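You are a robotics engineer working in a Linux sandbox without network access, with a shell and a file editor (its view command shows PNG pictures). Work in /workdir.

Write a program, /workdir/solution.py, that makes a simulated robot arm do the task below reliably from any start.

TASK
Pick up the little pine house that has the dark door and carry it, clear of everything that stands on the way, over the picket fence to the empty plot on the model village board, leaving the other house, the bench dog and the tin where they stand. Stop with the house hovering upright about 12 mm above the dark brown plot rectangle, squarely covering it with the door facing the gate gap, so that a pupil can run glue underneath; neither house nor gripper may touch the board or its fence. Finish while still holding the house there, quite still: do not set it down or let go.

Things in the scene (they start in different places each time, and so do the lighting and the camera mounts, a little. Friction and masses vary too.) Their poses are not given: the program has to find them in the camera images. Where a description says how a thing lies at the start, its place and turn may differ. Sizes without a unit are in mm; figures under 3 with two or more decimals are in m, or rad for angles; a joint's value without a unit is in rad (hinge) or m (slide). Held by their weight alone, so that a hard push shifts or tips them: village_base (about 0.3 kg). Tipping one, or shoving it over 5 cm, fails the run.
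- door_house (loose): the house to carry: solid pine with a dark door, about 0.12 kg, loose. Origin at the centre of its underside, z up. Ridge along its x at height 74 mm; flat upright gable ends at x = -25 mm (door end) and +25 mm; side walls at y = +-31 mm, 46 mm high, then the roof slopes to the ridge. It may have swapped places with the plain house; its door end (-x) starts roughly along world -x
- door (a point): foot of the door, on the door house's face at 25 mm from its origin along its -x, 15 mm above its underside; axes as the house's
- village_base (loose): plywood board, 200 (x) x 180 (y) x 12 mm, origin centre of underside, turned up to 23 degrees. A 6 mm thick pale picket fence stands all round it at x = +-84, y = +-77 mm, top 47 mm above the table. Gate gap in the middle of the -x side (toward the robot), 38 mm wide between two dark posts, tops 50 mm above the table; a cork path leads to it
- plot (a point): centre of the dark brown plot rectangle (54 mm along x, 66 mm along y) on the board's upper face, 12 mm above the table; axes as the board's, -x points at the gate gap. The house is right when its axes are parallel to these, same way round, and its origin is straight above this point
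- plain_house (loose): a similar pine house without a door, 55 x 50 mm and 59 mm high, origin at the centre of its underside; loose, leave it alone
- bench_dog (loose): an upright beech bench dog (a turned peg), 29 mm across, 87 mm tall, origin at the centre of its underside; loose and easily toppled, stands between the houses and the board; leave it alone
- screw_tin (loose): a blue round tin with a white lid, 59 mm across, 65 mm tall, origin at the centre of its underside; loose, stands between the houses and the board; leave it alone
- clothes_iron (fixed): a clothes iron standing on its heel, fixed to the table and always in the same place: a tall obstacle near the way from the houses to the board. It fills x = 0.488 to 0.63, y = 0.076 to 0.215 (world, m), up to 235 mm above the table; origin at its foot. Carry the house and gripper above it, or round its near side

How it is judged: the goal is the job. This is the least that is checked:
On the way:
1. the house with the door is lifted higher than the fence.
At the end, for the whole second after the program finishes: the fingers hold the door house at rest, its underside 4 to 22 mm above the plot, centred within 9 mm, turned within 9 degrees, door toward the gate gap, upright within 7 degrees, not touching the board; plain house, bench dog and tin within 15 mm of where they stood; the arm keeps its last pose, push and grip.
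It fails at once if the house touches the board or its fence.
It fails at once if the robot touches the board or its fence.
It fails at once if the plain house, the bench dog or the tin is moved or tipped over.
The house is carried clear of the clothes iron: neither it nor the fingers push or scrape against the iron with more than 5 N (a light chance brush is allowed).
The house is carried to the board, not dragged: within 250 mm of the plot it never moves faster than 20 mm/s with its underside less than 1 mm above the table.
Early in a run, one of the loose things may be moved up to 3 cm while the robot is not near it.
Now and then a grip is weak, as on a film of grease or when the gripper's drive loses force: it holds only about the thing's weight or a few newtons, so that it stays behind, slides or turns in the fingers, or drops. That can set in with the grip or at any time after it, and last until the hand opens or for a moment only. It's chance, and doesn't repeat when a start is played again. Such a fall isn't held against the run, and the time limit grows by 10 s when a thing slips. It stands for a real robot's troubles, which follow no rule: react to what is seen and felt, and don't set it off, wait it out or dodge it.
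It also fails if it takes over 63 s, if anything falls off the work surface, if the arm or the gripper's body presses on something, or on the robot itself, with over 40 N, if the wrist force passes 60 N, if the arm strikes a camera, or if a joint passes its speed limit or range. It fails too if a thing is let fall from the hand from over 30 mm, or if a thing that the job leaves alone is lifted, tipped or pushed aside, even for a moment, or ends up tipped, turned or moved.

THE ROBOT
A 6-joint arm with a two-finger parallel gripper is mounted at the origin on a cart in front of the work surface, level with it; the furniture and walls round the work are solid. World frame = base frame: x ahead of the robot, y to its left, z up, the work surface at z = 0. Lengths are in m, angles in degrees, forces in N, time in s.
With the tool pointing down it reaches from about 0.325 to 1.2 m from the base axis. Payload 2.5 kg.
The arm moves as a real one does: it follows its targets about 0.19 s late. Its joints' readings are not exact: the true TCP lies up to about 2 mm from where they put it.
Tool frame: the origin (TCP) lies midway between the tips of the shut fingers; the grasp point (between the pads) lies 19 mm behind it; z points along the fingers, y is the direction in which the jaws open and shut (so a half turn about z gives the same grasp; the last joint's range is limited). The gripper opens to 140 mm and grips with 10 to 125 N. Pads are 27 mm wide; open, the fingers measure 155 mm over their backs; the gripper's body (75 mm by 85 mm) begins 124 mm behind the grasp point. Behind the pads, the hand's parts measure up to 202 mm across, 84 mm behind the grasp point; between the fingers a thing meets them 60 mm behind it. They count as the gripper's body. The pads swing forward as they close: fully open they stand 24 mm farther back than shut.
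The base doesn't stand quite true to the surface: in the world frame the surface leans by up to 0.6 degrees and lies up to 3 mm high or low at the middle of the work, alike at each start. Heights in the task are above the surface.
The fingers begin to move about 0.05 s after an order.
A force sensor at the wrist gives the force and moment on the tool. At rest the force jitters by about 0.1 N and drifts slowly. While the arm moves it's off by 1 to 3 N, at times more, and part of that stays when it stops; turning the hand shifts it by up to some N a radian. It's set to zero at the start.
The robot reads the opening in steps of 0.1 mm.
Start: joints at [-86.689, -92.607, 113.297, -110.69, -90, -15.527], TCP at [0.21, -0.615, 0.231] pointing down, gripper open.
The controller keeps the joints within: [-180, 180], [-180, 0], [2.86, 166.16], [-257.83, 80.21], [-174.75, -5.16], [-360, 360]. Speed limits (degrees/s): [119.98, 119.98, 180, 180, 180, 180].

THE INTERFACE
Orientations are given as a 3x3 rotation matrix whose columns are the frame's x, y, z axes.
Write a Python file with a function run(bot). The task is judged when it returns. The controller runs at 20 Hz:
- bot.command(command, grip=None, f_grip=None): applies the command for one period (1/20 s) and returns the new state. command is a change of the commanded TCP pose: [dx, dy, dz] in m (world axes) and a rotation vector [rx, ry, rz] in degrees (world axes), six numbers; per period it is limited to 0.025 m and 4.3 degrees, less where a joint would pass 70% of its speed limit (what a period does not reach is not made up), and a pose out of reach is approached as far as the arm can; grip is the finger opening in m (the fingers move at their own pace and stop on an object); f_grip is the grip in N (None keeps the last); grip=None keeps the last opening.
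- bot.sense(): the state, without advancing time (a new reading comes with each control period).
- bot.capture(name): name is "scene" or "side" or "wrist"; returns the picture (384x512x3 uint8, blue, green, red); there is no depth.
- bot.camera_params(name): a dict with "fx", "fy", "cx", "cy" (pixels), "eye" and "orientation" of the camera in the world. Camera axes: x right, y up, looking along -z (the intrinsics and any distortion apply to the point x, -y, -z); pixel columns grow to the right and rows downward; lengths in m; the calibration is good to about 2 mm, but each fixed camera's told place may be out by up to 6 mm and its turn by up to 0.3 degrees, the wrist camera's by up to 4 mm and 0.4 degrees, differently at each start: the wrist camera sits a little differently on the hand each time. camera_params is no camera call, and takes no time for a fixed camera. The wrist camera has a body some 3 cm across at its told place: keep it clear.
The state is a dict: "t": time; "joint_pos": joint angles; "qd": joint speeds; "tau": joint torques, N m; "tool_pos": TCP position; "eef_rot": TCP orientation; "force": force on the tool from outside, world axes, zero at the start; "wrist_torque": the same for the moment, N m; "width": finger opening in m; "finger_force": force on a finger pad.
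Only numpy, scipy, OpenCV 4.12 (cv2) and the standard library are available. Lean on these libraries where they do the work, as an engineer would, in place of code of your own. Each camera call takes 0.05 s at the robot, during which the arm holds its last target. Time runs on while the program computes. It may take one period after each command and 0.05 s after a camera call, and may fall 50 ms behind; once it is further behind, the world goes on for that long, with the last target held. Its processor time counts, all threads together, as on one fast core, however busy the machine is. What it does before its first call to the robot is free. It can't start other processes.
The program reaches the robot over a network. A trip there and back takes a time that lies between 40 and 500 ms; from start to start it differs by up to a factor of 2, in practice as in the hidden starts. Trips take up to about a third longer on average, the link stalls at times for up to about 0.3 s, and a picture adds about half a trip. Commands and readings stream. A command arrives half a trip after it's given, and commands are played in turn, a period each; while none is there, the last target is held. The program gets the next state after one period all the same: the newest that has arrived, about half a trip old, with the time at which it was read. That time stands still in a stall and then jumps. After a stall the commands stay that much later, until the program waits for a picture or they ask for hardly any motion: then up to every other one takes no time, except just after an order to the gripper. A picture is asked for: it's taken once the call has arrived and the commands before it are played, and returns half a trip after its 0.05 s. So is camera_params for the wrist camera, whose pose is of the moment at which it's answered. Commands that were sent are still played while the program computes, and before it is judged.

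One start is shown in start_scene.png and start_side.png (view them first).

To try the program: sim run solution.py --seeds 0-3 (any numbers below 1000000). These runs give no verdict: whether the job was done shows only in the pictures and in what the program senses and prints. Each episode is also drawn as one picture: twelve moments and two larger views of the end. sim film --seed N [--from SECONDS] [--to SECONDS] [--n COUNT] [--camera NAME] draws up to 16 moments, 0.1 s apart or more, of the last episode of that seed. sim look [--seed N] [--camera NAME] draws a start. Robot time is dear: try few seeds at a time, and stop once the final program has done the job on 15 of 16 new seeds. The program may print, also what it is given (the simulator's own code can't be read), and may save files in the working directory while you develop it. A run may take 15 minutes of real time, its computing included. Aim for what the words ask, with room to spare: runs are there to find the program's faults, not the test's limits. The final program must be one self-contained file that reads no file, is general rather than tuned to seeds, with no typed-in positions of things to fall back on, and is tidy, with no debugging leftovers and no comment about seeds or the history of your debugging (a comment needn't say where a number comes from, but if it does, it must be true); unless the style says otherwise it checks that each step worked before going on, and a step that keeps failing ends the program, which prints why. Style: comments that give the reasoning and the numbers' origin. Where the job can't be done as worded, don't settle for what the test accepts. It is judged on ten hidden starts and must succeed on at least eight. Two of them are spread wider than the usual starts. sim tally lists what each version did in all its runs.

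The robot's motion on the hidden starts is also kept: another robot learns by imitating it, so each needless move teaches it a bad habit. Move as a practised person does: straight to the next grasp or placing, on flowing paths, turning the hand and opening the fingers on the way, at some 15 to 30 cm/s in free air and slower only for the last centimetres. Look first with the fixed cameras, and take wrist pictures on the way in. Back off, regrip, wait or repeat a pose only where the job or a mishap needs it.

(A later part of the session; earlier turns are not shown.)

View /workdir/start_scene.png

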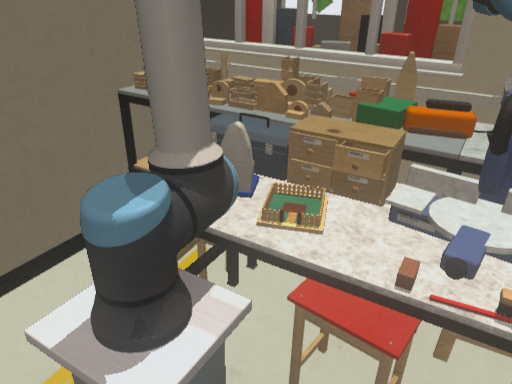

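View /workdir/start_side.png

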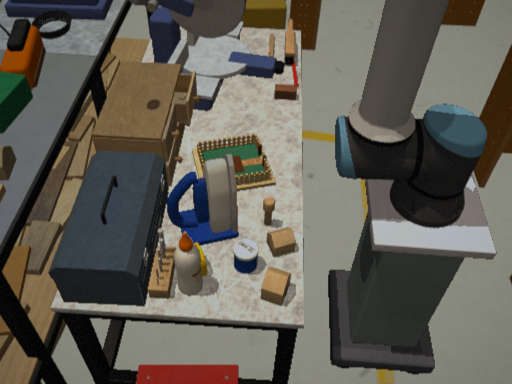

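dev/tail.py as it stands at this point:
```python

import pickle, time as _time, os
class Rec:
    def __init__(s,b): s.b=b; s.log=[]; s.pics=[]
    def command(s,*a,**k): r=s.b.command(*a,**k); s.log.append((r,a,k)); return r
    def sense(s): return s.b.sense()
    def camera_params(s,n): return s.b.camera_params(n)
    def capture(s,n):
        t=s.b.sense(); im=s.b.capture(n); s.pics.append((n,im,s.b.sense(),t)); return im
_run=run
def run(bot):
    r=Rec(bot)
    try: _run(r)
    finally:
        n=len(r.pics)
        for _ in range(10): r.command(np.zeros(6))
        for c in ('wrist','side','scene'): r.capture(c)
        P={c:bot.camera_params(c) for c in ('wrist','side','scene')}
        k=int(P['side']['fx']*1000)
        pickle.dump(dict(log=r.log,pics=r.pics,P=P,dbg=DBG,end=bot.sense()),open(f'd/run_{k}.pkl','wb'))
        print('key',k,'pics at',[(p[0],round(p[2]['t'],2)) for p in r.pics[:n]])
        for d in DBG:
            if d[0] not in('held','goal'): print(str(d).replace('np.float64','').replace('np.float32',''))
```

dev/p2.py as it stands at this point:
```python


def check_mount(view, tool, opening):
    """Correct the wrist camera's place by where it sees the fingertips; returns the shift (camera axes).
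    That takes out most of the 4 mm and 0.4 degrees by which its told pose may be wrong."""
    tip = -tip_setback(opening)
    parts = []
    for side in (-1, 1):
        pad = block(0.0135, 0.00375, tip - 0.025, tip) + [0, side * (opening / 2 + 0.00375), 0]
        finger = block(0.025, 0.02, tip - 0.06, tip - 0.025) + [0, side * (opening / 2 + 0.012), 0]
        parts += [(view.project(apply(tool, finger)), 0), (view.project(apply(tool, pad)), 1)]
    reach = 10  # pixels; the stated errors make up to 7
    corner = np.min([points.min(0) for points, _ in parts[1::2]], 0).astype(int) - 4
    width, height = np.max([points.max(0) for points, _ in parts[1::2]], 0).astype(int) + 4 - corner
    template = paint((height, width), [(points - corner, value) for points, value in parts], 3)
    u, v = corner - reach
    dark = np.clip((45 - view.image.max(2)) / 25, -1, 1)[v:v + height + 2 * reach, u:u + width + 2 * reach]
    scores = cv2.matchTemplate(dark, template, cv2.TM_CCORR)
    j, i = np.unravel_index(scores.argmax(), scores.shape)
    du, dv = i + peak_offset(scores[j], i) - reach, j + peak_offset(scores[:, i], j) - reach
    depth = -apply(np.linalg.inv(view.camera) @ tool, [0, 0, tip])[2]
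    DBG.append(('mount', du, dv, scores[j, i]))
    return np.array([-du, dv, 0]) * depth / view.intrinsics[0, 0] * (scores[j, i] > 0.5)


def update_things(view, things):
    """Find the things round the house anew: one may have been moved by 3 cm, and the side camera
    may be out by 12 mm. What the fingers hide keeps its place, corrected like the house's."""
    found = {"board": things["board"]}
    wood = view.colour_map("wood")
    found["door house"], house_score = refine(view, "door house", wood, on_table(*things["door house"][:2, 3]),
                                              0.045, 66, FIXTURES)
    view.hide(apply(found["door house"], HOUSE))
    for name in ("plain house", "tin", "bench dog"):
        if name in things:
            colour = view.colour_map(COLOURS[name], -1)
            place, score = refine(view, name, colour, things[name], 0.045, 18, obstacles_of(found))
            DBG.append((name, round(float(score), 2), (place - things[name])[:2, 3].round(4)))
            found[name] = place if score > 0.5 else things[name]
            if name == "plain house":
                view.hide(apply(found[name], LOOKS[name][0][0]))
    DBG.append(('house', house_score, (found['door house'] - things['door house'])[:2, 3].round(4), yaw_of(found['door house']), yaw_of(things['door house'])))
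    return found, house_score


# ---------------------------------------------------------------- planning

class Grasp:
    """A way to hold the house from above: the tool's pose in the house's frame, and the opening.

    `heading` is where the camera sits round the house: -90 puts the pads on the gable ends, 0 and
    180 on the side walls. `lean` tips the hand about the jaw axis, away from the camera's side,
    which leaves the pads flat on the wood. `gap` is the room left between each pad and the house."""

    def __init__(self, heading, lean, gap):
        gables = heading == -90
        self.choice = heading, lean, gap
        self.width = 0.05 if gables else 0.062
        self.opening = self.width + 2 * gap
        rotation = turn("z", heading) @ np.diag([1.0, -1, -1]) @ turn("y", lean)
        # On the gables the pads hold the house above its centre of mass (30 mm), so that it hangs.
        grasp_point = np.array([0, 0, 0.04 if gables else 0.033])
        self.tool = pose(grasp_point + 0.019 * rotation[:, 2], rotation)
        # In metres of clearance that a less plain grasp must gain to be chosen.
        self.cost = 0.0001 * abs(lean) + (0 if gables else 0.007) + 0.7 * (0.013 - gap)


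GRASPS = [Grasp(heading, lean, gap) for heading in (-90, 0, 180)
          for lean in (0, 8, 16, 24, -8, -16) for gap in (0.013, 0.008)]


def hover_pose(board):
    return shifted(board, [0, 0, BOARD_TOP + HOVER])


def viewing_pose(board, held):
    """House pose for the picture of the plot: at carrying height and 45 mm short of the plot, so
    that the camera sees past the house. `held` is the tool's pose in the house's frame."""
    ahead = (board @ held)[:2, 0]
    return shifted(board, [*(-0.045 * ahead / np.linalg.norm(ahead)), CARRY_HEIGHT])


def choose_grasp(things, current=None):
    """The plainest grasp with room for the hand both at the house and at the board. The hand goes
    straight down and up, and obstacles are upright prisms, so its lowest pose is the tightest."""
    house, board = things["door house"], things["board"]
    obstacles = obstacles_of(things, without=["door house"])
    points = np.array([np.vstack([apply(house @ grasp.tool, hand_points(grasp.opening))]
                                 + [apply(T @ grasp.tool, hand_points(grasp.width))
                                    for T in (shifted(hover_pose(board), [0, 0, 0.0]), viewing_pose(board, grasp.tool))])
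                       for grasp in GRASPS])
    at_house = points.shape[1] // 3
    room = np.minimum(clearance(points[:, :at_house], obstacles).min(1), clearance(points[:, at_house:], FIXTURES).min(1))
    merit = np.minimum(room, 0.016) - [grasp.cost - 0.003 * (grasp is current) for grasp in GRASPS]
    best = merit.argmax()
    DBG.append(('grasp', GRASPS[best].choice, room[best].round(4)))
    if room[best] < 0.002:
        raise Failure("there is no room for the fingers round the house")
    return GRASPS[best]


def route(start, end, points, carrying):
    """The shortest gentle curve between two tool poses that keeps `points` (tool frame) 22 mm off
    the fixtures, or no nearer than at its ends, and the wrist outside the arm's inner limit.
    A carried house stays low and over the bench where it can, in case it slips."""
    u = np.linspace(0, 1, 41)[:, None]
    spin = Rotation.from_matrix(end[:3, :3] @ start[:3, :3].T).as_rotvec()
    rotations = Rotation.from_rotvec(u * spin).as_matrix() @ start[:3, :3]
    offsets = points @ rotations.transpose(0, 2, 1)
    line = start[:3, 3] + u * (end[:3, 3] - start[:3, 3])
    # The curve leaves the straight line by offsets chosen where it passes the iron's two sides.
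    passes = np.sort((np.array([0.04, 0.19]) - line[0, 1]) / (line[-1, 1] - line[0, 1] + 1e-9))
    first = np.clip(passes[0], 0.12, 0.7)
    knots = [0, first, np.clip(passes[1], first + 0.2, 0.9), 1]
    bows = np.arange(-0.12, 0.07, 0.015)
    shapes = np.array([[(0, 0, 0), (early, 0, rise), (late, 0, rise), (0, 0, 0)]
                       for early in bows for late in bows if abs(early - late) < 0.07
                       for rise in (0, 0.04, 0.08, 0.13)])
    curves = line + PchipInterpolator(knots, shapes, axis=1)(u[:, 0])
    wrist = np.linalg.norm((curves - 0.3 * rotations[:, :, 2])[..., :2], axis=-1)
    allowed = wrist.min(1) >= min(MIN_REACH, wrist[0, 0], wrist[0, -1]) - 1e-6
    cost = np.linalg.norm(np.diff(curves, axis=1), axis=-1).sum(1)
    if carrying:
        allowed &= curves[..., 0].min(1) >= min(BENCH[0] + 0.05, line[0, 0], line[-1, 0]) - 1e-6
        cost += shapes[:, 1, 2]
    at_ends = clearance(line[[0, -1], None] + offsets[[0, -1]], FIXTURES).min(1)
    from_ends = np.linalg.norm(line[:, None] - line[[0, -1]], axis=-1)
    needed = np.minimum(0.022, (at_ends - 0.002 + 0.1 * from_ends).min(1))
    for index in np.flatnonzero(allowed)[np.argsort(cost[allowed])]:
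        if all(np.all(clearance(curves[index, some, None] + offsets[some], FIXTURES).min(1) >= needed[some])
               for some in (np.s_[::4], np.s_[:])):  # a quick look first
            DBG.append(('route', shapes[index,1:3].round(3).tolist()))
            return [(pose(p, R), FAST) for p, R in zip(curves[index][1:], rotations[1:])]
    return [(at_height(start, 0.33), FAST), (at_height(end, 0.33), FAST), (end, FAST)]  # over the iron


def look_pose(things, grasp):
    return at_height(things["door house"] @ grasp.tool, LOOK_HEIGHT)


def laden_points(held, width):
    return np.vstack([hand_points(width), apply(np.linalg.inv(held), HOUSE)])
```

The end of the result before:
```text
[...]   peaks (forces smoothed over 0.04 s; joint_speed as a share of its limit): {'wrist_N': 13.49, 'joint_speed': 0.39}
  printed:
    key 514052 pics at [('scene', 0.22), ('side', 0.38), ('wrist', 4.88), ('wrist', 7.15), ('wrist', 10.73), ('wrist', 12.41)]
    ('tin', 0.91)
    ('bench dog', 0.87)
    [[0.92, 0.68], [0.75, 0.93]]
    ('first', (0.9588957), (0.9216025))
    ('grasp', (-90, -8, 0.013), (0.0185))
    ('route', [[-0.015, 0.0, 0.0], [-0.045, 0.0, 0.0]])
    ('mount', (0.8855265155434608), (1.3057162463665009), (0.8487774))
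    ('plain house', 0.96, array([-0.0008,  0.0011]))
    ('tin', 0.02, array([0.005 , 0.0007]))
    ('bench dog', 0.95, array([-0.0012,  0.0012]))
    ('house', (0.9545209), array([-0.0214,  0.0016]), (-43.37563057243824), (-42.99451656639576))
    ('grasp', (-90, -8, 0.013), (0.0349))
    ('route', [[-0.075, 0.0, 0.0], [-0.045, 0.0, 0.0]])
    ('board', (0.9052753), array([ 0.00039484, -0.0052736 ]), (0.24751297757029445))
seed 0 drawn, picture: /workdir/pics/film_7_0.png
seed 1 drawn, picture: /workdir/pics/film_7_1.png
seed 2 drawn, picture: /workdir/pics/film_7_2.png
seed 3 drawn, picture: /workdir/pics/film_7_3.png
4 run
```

```bash
cd /workdir; sed -i "s/k=int(P\['side'\]\['fx'\]\*1000)/k=int(P['side']['eye'][0]*1e6)/" dev/tail.py
cat > dev/show.py <<'E'
import pickle,sys,cv2,numpy as np
D=pickle.load(open(f'd/run_{sys.argv[1]}.pkl','rb'))
t0,t1=map(float,sys.argv[2:4])
for r,a,k in D['log']:
    if t0<=r['t']<=t1: print(round(r['t'],2),r['tool_pos'].round(4),r['force'].round(1),r['wrist_torque'].round(2),round(r['width'],4),round(r['finger_force'],1),k)
a=[cv2.resize(p[1][30:300,130:420],None,fx=2,fy=2,interpolation=cv2.INTER_CUBIC) for p in D['pics'] if p[0]=='wrist'][:-1]
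a+=[cv2.resize(D['pics'][-2][1][60:195,150:295],None,fx=4,fy=4,interpolation=cv2.INTER_CUBIC),cv2.resize(D['pics'][-1][1][120:255,250:395],None,fx=4,fy=4,interpolation=cv2.INTER_CUBIC)]
a+=[a[0]*0]*(-len(a)%3)
cv2.imwrite('d/a.png',np.vstack([np.hstack(a[k:k+3]) for k in range(0,len(a),3)]))
E
python3 dev/show.py 514052 5.8 9
```

View /workdir/d/a.png

View /workdir/pics/film_7_0.png

View /workdir/pics/film_7_1.png

```text
5.85 [0.3914 0.3504 0.1567] [-0.5 -0.8  0.4] [ 0.02 -0.01  0.01] 0.076 0.0 {}
5.9 [0.3906 0.3492 0.1494] [ 0.3 -1.2  0.4] [0.01 0.   0.01] 0.076 0.0 {}
5.95 [0.3898 0.3481 0.1418] [-0.6 -0.5 -0.4] [0.   0.01 0.  ] 0.076 0.0 {}
6.0 [0.389 0.347 0.134] [-0.4 -0.7 -0.1] [0.   0.01 0.01] 0.076 0.0 {}
6.05 [0.3883 0.346  0.1263] [-1.2 -0.1  1.2] [-0.01  0.01 -0.  ] 0.076 0.0 {}
6.1 [0.3878 0.3452 0.1184] [-0.7 -0.3 -0.2] [-0.01  0.01  0.  ] 0.076 0.0 {}
6.14 [0.3874 0.3447 0.1118] [-0.7 -0.4 -0. ] [-0.    0.02  0.  ] 0.076 0.0 {}
6.2 [0.3871 0.3442 0.1026] [ 0.1  0.2 -0.3] [0.01 0.01 0.01] 0.076 0.0 {}
6.25 [0.387  0.344  0.0947] [-0.5 -1.1  0.4] [0.   0.01 0.01] 0.076 0.0 {}
6.3 [0.3868 0.3438 0.0867] [ 0.5 -0.4 -0. ] [-0.    0.    0.01] 0.076 0.0 {}
6.35 [0.3868 0.3437 0.0787] [-0.3  1.2  0.1] [-0.   -0.01  0.01] 0.076 0.0 {}
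6.4 [0.3867 0.3436 0.0708] [-0.7 -0.6 -0.4] [ 0.01  0.   -0.  ] 0.076 0.0 {}
6.45 [0.3867 0.3436 0.0631] [ 0.5 -0.3  0.4] [ 0.   -0.01  0.01] 0.076 0.0 {}
6.5 [0.3866 0.3435 0.0558] [ 0.  -0.7 -0.1] [ 0.01 -0.    0.  ] 0.076 0.0 {}
6.55 [0.3865 0.3435 0.0491] [ 0.6 -0.3 -0.7] [ 0.01 -0.    0.01] 0.076 0.0 {}
6.6 [0.3864 0.3434 0.0431] [-0.4 -1.2 -0.8] [ 0.01 -0.01  0.  ] 0.076 0.0 {}
6.65 [0.3864 0.3434 0.038 ] [-0.5 -0.7 -1.4] [0.01 0.01 0.  ] 0.076 0.0 {}
6.7 [0.3863 0.3434 0.0337] [ 0.2  0.1 -1.1] [0.01 0.01 0.  ] 0.076 0.0 {}
6.75 [0.3862 0.3433 0.0303] [ 0.5  0.  -0.5] [0.01 0.   0.01] 0.076 0.0 {}
6.8 [0.3862 0.3433 0.0277] [ 0.6  0.1 -0.5] [0.   0.   0.01] 0.076 0.0 {}
6.84 [0.3862 0.3433 0.0261] [ 0.3 -0.2 -0.1] [ 0.   -0.    0.01] 0.076 0.0 {'grip': 0.0, 'f_grip': 60.0}
6.9 [0.3862 0.3433 0.0243] [-0.3 -0.3 -0. ] [-0.01  0.   -0.  ] 0.076 0.0 {}
6.95 [0.3862 0.3433 0.0233] [-0.1 -0.2 -0.1] [ 0.01 -0.   -0.  ] 0.076 0.0 {}
7.0 [0.3862 0.3433 0.0227] [ 0.  -0.3 -0.1] [0.02 0.   0.  ] 0.0681 0.0 {}
7.05 [0.3862 0.3434 0.0223] [-0.2 -0.2 -0.1] [ 0.02 -0.01  0.02] 0.0558 0.0 {}
7.1 [0.3867 0.3435 0.0224] [0.1 0.1 2.6] [ 0.12  0.07 -0.01] 0.0488 60.0 {}
7.15 [0.3867 0.3436 0.0224] [-3.9 -1.5 14. ] [-0.44  1.38  0.02] 0.0488 61.0 {}
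7.2 [0.3868 0.3436 0.0224] [-4.1 -1.8 14.5] [-0.52  1.49  0.02] 0.0488 61.1 {}
7.47 [0.3869 0.3436 0.0223] [-4.5 -1.9 15.6] [-0.58  1.62  0.02] 0.0488 61.2 {}
7.52 [0.3869 0.3437 0.0224] [-4.5 -1.9 15.6] [-0.59  1.63  0.01] 0.0488 61.1 {}
7.57 [0.3868 0.3437 0.0224] [-4.6 -1.9 15.7] [-0.6   1.62  0.03] 0.0488 61.2 {}
7.61 [0.3868 0.3436 0.0223] [-4.3 -1.8 15.5] [-0.58  1.59  0.01] 0.0488 61.2 {}
7.66 [0.3868 0.3437 0.0224] [-3.6 -1.5 13.8] [-0.46  1.33  0.02] 0.0488 61.2 {}
7.71 [0.3869 0.3436 0.0224] [-1.1 -0.3  8. ] [-0.09  0.4   0.01] 0.0488 60.7 {}
7.77 [0.3867 0.3435 0.0225] [-0.  0.  0.] [ 0.03 -0.11  0.01] 0.0487 59.9 {}
7.82 [0.3863 0.3434 0.0227] [-0.6 -0.3 -1.6] [0.01 0.02 0.  ] 0.0487 59.7 {}
7.87 [0.3861 0.3433 0.0235] [-0.7 -0.3 -1.8] [-0. -0.  0.] 0.0487 59.7 {}
7.92 [0.386  0.3433 0.0251] [-0.4 -0.5 -1.8] [0.01 0.01 0.  ] 0.0487 59.7 {}
7.97 [0.386  0.3432 0.0276] [-0.4 -0.6 -1.8] [0.01 0.01 0.  ] 0.0487 59.7 {}
8.02 [0.386  0.3432 0.0311] [-0.2 -0.3 -1.6] [0.01 0.01 0.01] 0.0487 59.7 {}
8.07 [0.3861 0.3432 0.0356] [-0.7  0.1 -1.3] [ 0.01 -0.    0.01] 0.0487 59.7 {}
8.12 [0.3861 0.3433 0.0411] [ 0.3 -0.2 -1.1] [0. 0. 0.] 0.0487 59.7 {}
8.17 [0.3861 0.3433 0.0473] [ 0.  -1.  -1.7] [ 0.   -0.01 -0.  ] 0.0487 59.7 {}
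8.22 [0.3863 0.3433 0.0543] [-0.6 -0.6 -1.7] [0.01 0.   0.  ] 0.0487 59.7 {}
8.27 [0.3863 0.3434 0.0615] [-0.5 -0.2 -1.9] [ 0.01 -0.    0.  ] 0.0487 59.7 {}
8.32 [0.3864 0.3434 0.0692] [-0.3 -0.  -1.4] [0.01 0.01 0.01] 0.0487 59.7 {}
8.37 [0.3864 0.3435 0.0767] [-0.4 -0.3 -1.3] [ 0.01 -0.01  0.01] 0.0487 59.7 {}
8.42 [0.3865 0.3435 0.0843] [ 0.3 -0.8 -1.4] [0.01 0.   0.  ] 0.0487 59.7 {}
8.47 [0.3865 0.3434 0.0918] [ 0.8 -1.2 -1.4] [ 0.01 -0.01  0.01] 0.0487 59.7 {}
8.51 [0.3865 0.3434 0.0983] [-0.2 -0.4 -1.6] [ 0.02 -0.    0.01] 0.0487 59.7 {}
8.56 [0.3865 0.3433 0.106 ] [ 0.2 -0.  -1.9] [0.05 0.   0.01] 0.0487 59.7 {}
8.61 [0.3865 0.3428 0.1137] [ 0.   0.1 -2.1] [ 0.11  0.01 -0.  ] 0.0487 59.7 {}
8.67 [0.3866 0.3413 0.1222] [ 0.3  1.2 -1.1] [ 0.16 -0.01  0.01] 0.0487 59.7 {}
8.72 [0.3867 0.3385 0.1286] [ 0.3  1.  -1.5] [ 0.22  0.   -0.01] 0.0487 59.7 {}
8.77 [0.3869 0.3338 0.1339] [-0.2  1.3 -0.9] [0.26 0.01 0.  ] 0.0487 59.7 {}
8.82 [0.3872 0.3271 0.1382] [-0.2  0.7 -0.5] [0.25 0.   0.  ] 0.0487 59.7 {}
8.87 [0.3876 0.3184 0.1412] [-0.5  0.9 -0.2] [ 0.21  0.01 -0.  ] 0.0487 59.7 {}
8.92 [0.388  0.3079 0.1431] [-0.7  1.  -1.2] [ 0.15  0.02 -0.  ] 0.0487 59.7 {}
8.97 [0.3887 0.2962 0.1443] [-0.8  0.2 -1.4] [0.1  0.02 0.  ] 0.0487 59.7 {}
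```

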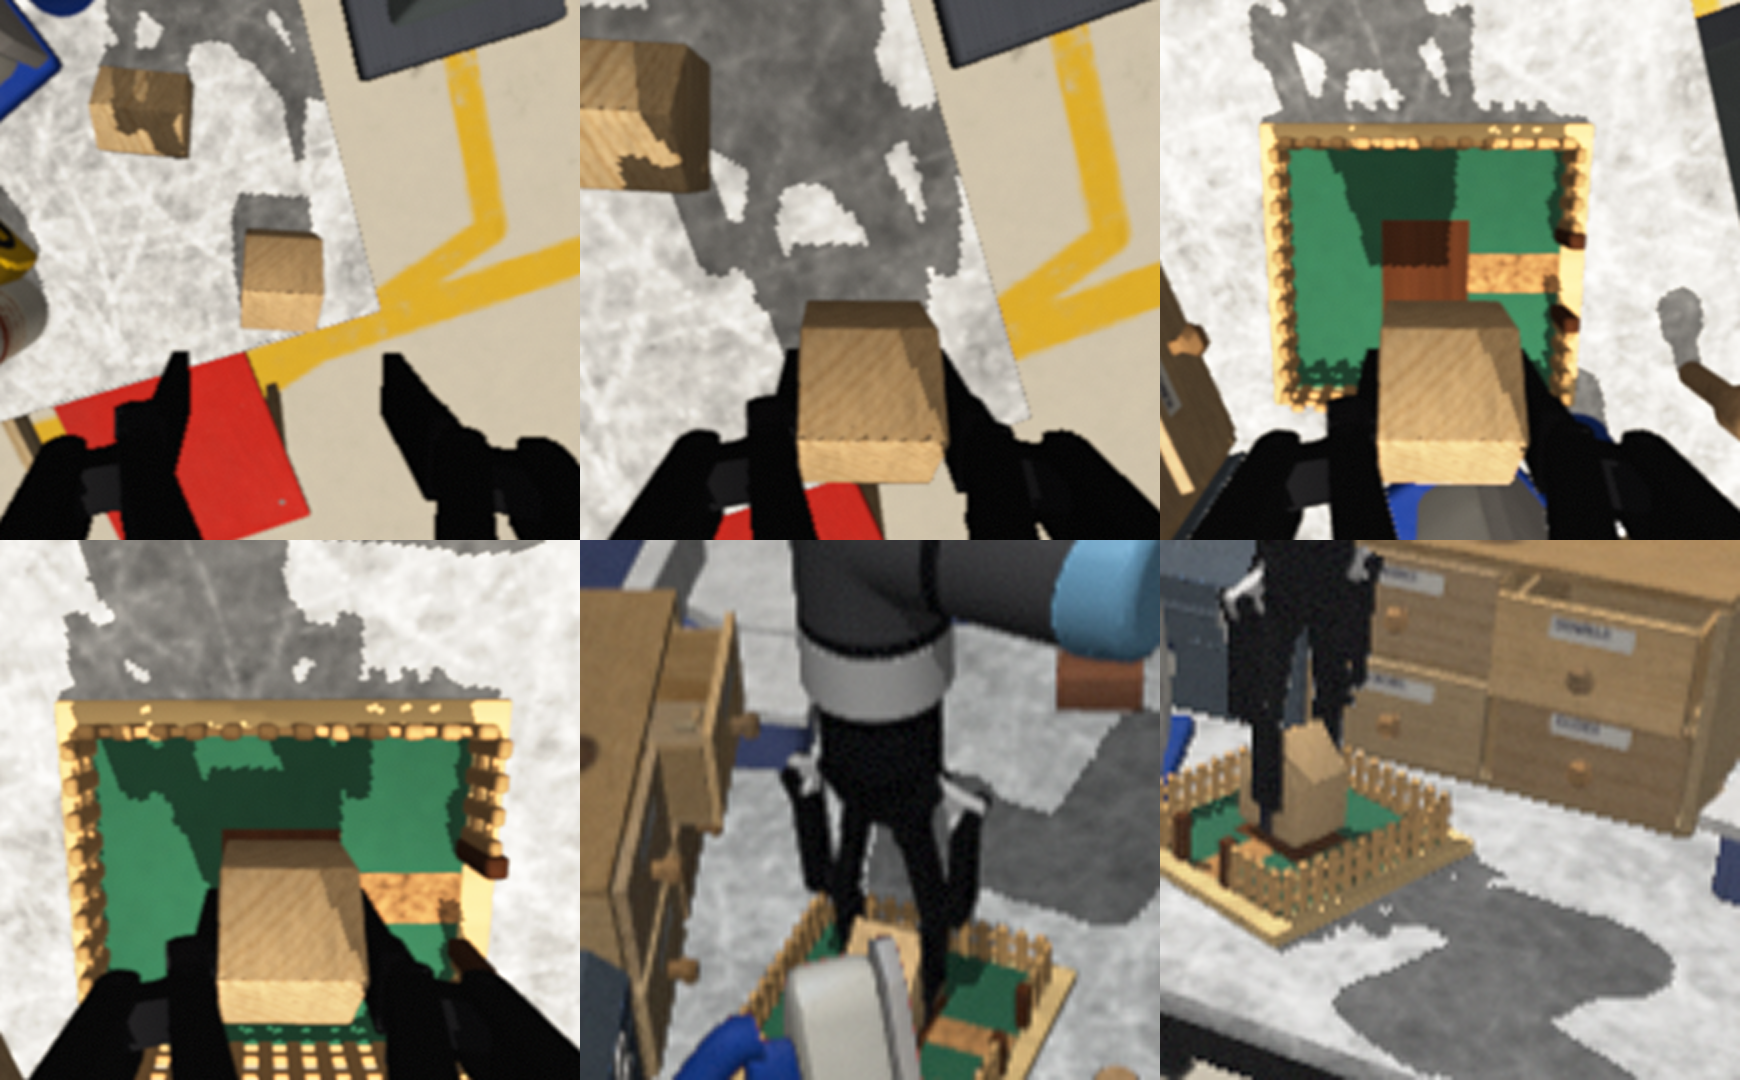

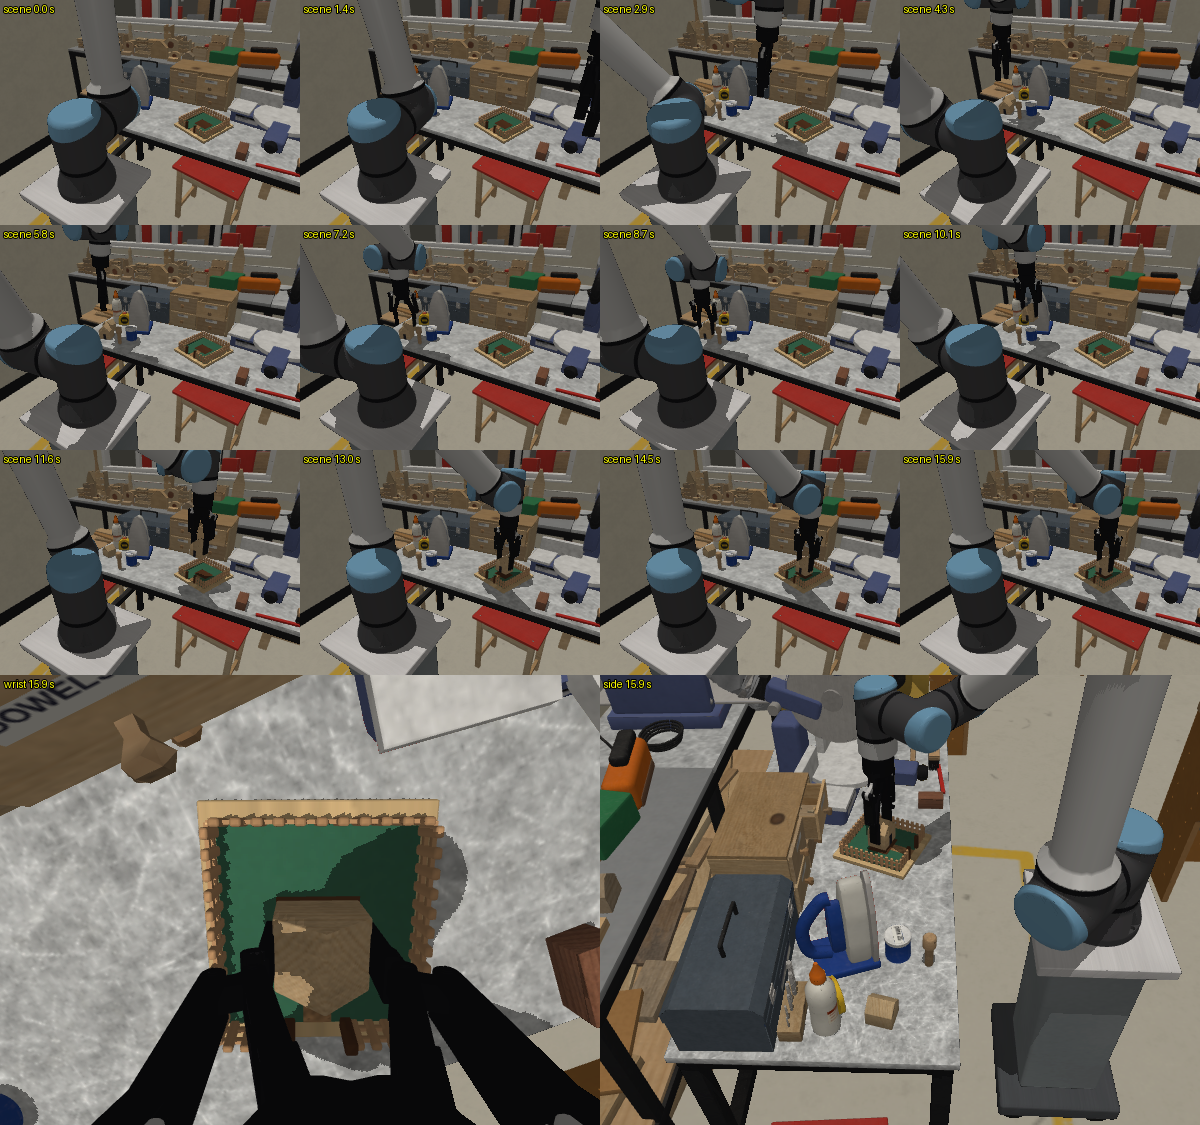

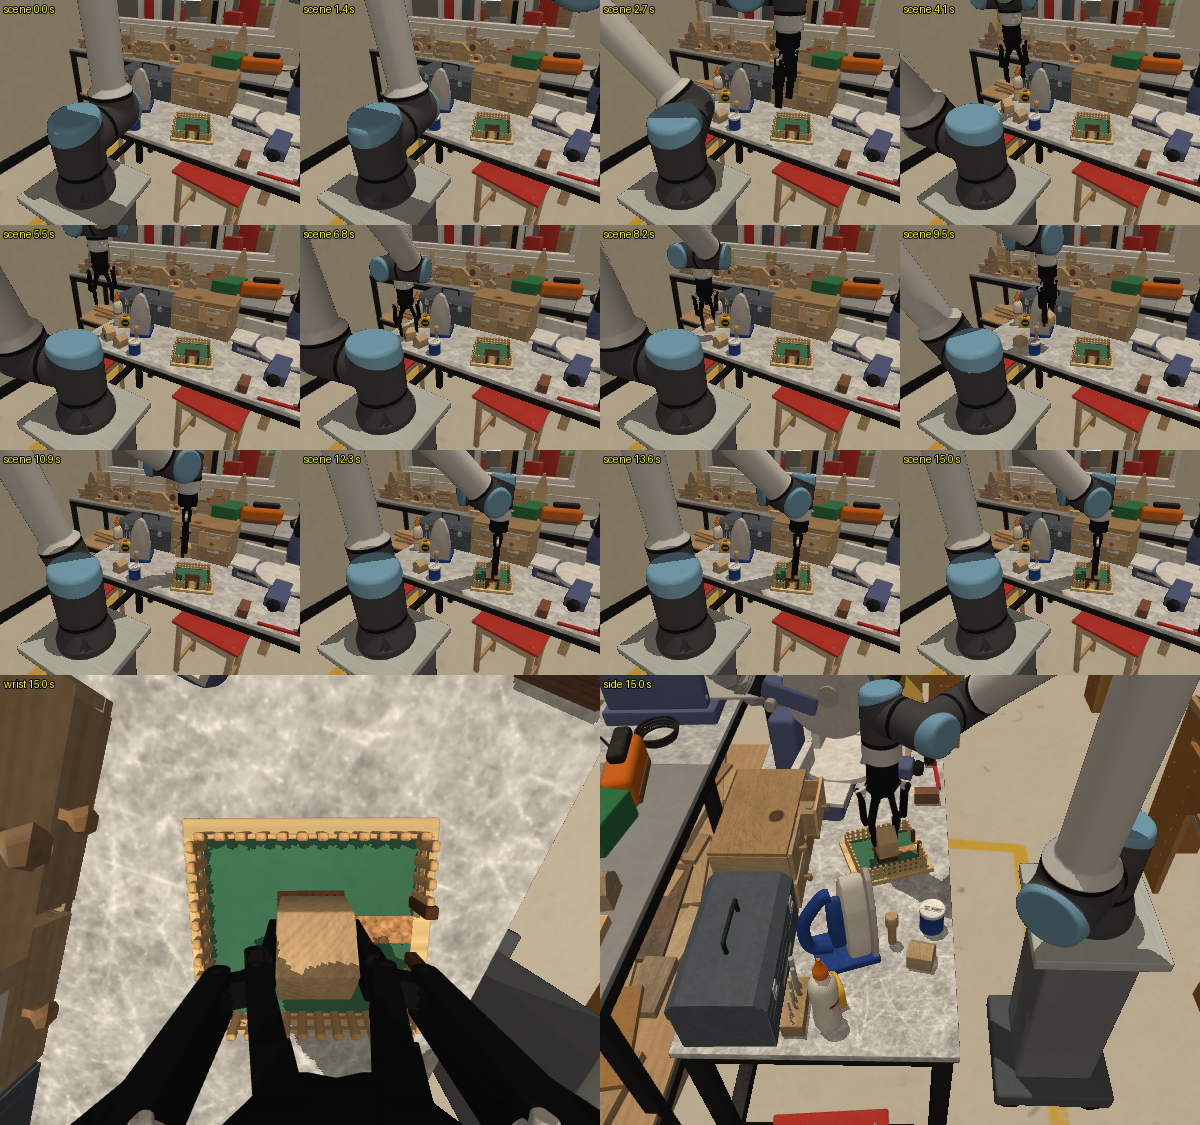

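```bash
cd /workdir; python3 - <<'E'
s=open('dev/p2.py').read()
s=s.replace("    merit = np.minimum(room, 0.016) - [grasp.cost - 0.003 * (grasp is current) for grasp in GRASPS]\n",
'''    merit = np.minimum(room, 0.016) - [grasp.cost for grasp in GRASPS]
    if current:  # the hand is already turned for this grasp: keep it unless it has become too tight
        merit += [0.002 * (grasp is current) + 0.02 * (grasp.choice[0] == current.choice[0] and space > 0.005)
                  for grasp, space in zip(GRASPS, room)]
''')
open('dev/p2.py','w').write(s)
E
rm d/run_*; cat dev/p1.py dev/p2.py dev/p3.py dev/tail.py > dev/a.py; sim run dev/a.py --seeds 1,9,14,17,18,20,21,22 | grep -v "^    ('tin', 0.[0-9]*)\|^    ('bench dog', 0.[0-9]*)\|route"
cat > dev/sum.py <<'E'
import pickle,glob,os,numpy as np
for f in sorted(glob.glob('d/run_*'),key=os.path.getmtime):
    D=pickle.load(open(f,'rb')); L=[r for r,a,k in D['log']]
    i=next((i for i,r in enumerate(L) if r['finger_force']>5),0)
    print(f,[(round(r['width']*1e3,1),round(r['finger_force'])) for r in L[i::12]])
E
python3 dev/sum.py
```

```text
seed 1: ran (14.97 s, 0.17 s of it while the program computed)
  peaks (forces smoothed over 0.04 s; joint_speed as a share of its limit): {'wrist_N': 17.85, 'joint_speed': 0.4}
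  printed:
    key 415368 pics at [('scene', 0.28), ('side', 0.52), ('wrist', 4.91), ('wrist', 7.25), ('wrist', 10.53), ('wrist', 12.32)]
    [[0.93, 0.73], [0.76, 0.93]]
    ('first', (0.9704646), (0.92887074))
    ('grasp', (-90, 0, 0.013), (0.0483))
    ('mount', (-4.858774334192276), (8.734253138303757), (0.53768957))
    ('plain house', 0.96, array([-0.0025, -0.0023]))
    ('tin', 0.06, array([-0.0012, -0.0023]))
    ('bench dog', 0.9, array([-0.0025, -0.0027]))
    ('house', (0.95521486), array([-0.012 , -0.0209]), (-26.568122148513797), (-24.553333446383473))
    ('grasp', (-90, 0, 0.013), (0.0348))
    ('board', (0.86825573), array([-0.0001256 , -0.00658089]), (0.33990198560059426))
seed 9: ran (14.56 s, 0.24 s of it while the program computed)
  peaks (forces smoothed over 0.04 s; joint_speed as a share of its limit): {'wrist_N': 13.45, 'joint_speed': 0.42}
  printed:
    key 416513 pics at [('scene', 0.24), ('side', 0.47), ('wrist', 4.92), ('wrist', 7.24), ('wrist', 10.32), ('wrist', 12.07)]
    [[0.9, 0.76], [0.73, 0.88]]
    ('first', (0.9700859), (0.89938265))
    ('grasp', (-90, 16, 0.013), (0.0162))
    ('mount', (1.2392718344926834), (10.0), (0.17848454))
    ('plain house', 0.71, array([-0.003 , -0.0118]))
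    ('tin', 0.77, array([-0.0038, -0.0152]))
    ('bench dog', 0.83, array([-0.0029, -0.0147]))
    ('house', (0.9555611), array([-0.0151,  0.006 ]), (41.66970891412348), (38.94278275966645))
    ('grasp', (-90, 16, 0.013), (0.0322))
    ('board', (0.7333965), array([-0.0047619 , -0.00970049]), (0.4937256649136543))
seed 14: ran (15.46 s, 0.18 s of it while the program computed)
  peaks (forces smoothed over 0.04 s; joint_speed as a share of its limit): {'wrist_N': 10.07, 'joint_speed': 0.39}
  printed:
    key 430574 pics at [('scene', 0.22), ('side', 0.39), ('wrist', 5.14), ('wrist', 7.49), ('wrist', 11.43), ('wrist', 13.0)]
    [[0.94, 0.78], [0.78, 0.93]]
    ('first', (0.96569127), (0.93627536))
    ('grasp', (0, 24, 0.013), (0.0215))
    ('mount', (-0.44997864961624146), (10.0), (0.29770187))
    ('plain house', 0.85, array([-0.0035, -0.0014]))
    ('tin', 0.02, array([-0.0525,  0.0204]))
    ('bench dog', 0.19, array([-0.0024,  0.0188]))
    ('house', (0.9578866), array([-0.0036, -0.0008]), (31.36137422174215), (29.672847986221317))
    ('grasp', (0, 24, 0.013), (0.0227))
    ('board', (0.48428425), array([-0.01769056, -0.00348762]), (1.636298269033432))
seed 17: ran (14.33 s, 0.18 s of it while the program computed)
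  peaks (forces smoothed over 0.04 s; joint_speed as a share of its limit): {'wrist_N': 20.89, 'joint_speed': 0.46}
  printed:
    key 407820 pics at [('scene', 0.28), ('side', 0.5), ('wrist', 4.45), ('wrist', 7.01), ('wrist', 9.98), ('wrist', 11.72)]
    [[0.94, 0.76], [0.77, 0.94]]
    ('first', (0.95185196), (0.9364984))
    ('grasp', (180, 0, 0.013), (0.0175))
    ('mount', (0.5374836027622223), (-1.3475808799266815), (0.8359985))
    ('plain house', 0.95, array([0.0024, 0.0084]))
    ('tin', 0.81, array([0.0002, 0.0065]))
    ('bench dog', 0.82, array([ 0.0071, -0.0296]))
    ('house', (0.9623276), array([0.0012, 0.0078]), (5.388924077153207), (6.127724826335909))
    ('grasp', (180, 0, 0.013), (0.0176))
    ('board', (0.76453817), array([0.00997931, 0.01018932]), (0.08226965367794126))
seed 18: ran (14.19 s, 0.17 s of it while the program computed)
  peaks (forces smoothed over 0.04 s; joint_speed as a share of its limit): {'wrist_N': 19.3, 'joint_speed': 0.45}
  printed:
    key 402865 pics at [('scene', 0.23), ('side', 0.4), ('wrist', 4.83), ('wrist', 7.07), ('wrist', 10.06), ('wrist', 11.73)]
    [[0.93, 0.75], [0.76, 0.92]]
    ('first', (0.92313766), (0.9332109))
    ('grasp', (-90, 16, 0.008), (0.0137))
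    ('mount', (1.8410784900188446), (4.393264502286911), (0.8777765))
    ('plain house', 0.33, array([0.0183, 0.0012]))
    ('tin', 0.95, array([ 0.0013, -0.0079]))
    ('bench dog', 0.93, array([ 0.0007, -0.0087]))
    ('house', (0.9687746), array([ 0.0009, -0.0067]), (-0.9524530172348022), (-0.10761703550815582))
    ('grasp', (-90, 16, 0.008), (0.0163))
    ('board', (0.65222335), array([ 0.01422235, -0.0006336 ]), (-1.0090983659029007))
seed 20: ran (14.68 s, 0.23 s of it while the program computed)
  peaks (forces smoothed over 0.04 s; joint_speed as a share of its limit): {'wrist_N': 17.18, 'joint_speed': 0.38}
  printed:
    key 416152 pics at [('scene', 0.21), ('side', 0.38), ('wrist', 4.99), ('wrist', 7.33), ('wrist', 10.64), ('wrist', 12.27)]
    [[0.95, 0.77], [0.77, 0.94]]
    ('first', (0.9587474), (0.9472983))
    ('grasp', (0, 0, 0.013), (0.013))
    ('mount', (1.8456290066242218), (0.9913402814418077), (0.6582979))
    ('plain house', 0.41, array([-0.0043,  0.    ]))
    ('tin', 0.0, array([-0.054, -0.054]))
    ('bench dog', 0.87, array([-0.0061,  0.0049]))
    ('house', (0.95906234), array([-0.024 , -0.0033]), (26.159273866564032), (25.677666582167152))
    ('grasp', (0, 0, 0.013), (0.018))
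    ('board', (0.7928396), array([-0.00558515,  0.00199182]), (1.2999355792999268))
seed 21: ran (15.44 s, 0.21 s of it while the program computed)
  peaks (forces smoothed over 0.04 s; joint_speed as a share of its limit): {'wrist_N': 19.76, 'joint_speed': 0.45}
  printed:
    key 416072 pics at [('scene', 0.22), ('side', 0.38), ('wrist', 4.6), ('wrist', 8.14), ('wrist', 11.38), ('wrist', 13.0)]
    [[0.91, 0.7], [0.76, 0.93]]
    ('first', (0.9590851), (0.91496676))
    ('grasp', (-90, 24, 0.013), (0.0049))
    ('mount', (1.7757657766342163), (-0.28509393334388733), (0.8439405))
    ('plain house', 0.57, array([ 0.0029, -0.0105]))
    ('tin', 0.83, array([ 0.0053, -0.004 ]))
    ('bench dog', 0.89, array([ 0.0062, -0.0045]))
    ('house', (0.96920145), array([ 0.006 , -0.0026]), (-39.112945556640625), (-37.8523628115654))
    ('grasp', (180, 0, 0.008), (0.0137))
    ('board', (0.7782521), array([ 0.00363464, -0.00811812]), (0.6258859261870384))
seed 22: ran (15.7 s, 0.18 s of it while the program computed)
  peaks (forces smoothed over 0.04 s; joint_speed as a share of its limit): {'wrist_N': 12.82, 'joint_speed': 0.4}
  printed:
    key 404032 pics at [('scene', 0.26), ('side', 0.46), ('wrist', 5.27), ('wrist', 7.6), ('wrist', 11.37), ('wrist', 13.12)]
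    [[0.84, 0.73], [0.67, 0.78]]
    ('first', (0.95463026), (0.8386713))
    ('grasp', (-90, 0, 0.013), (0.0778))
    ('mount', (1.8515140563249588), (2.8237777203321457), (0.86665064))
    ('plain house', 0.95, array([ 0.005 , -0.0011]))
    ('tin', 0.5, array([ 0.0052, -0.0023]))
    ('bench dog', 0.07, array([-0.0151,  0.0456]))
    ('house', (0.94195133), array([-0.0058,  0.01  ]), (29.489183902740486), (26.051035627722744))
    ('grasp', (-90, 0, 0.013), (0.0905))
    ('board', (0.84921116), array([ 0.01288977, -0.00245778]), (2.074373960494995))
seed 1 drawn, picture: /workdir/pics/film_15_1.png
seed 9 drawn, picture: /workdir/pics/film_15_9.png
seed 14 drawn, picture: /workdir/pics/film_15_14.png
seed 17 drawn, picture: /workdir/pics/film_15_17.png
seed 18 drawn, picture: /workdir/pics/film_15_18.png
seed 20 drawn, picture: /workdir/pics/film_15_20.png
seed 21 drawn, picture: /workdir/pics/film_15_21.png
seed 22 drawn, picture: /workdir/pics/film_15_22.png
8 run
d/run_407820.pkl [(61.6, 6), (59.9, 61), (59.9, 61), (59.9, 61), (59.9, 61), (59.9, 61), (59.9, 61), (59.9, 61), (59.9, 61)]
d/run_415368.pkl [(48.9, 56), (48.7, 59), (48.7, 59), (48.7, 60), (48.7, 60), (48.7, 60), (48.7, 60), (48.7, 60), (48.7, 60)]
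d/run_430574.pkl [(60.0, 61), (60.0, 60), (60.0, 60), (60.0, 60), (60.0, 60), (60.0, 60), (60.0, 60), (60.0, 60), (60.0, 60), (60.0, 60)]
d/run_416513.pkl [(48.8, 60), (48.8, 59), (48.8, 59), (48.8, 59), (48.8, 59), (48.8, 59), (48.8, 59), (48.8, 59), (48.8, 59)]
d/run_402865.pkl [(48.8, 61), (48.7, 60), (48.7, 60), (48.7, 60), (48.7, 60), (48.7, 60), (48.7, 60), (48.7, 60), (48.7, 60)]
d/run_416152.pkl [(60.4, 49), (59.9, 61), (59.9, 61), (59.9, 61), (59.9, 61), (59.9, 61), (59.9, 61), (59.9, 61), (59.9, 61)]
d/run_416072.pkl [(59.9, 62), (59.9, 61), (59.9, 61), (59.9, 61), (59.9, 61), (59.9, 61), (59.9, 61), (59.9, 61), (59.9, 61)]
d/run_404032.pkl [(48.7, 60), (48.7, 60), (48.7, 60), (48.7, 60), (48.7, 60), (48.7, 60), (48.7, 60), (48.7, 60), (48.7, 60), (48.7, 60)]
```

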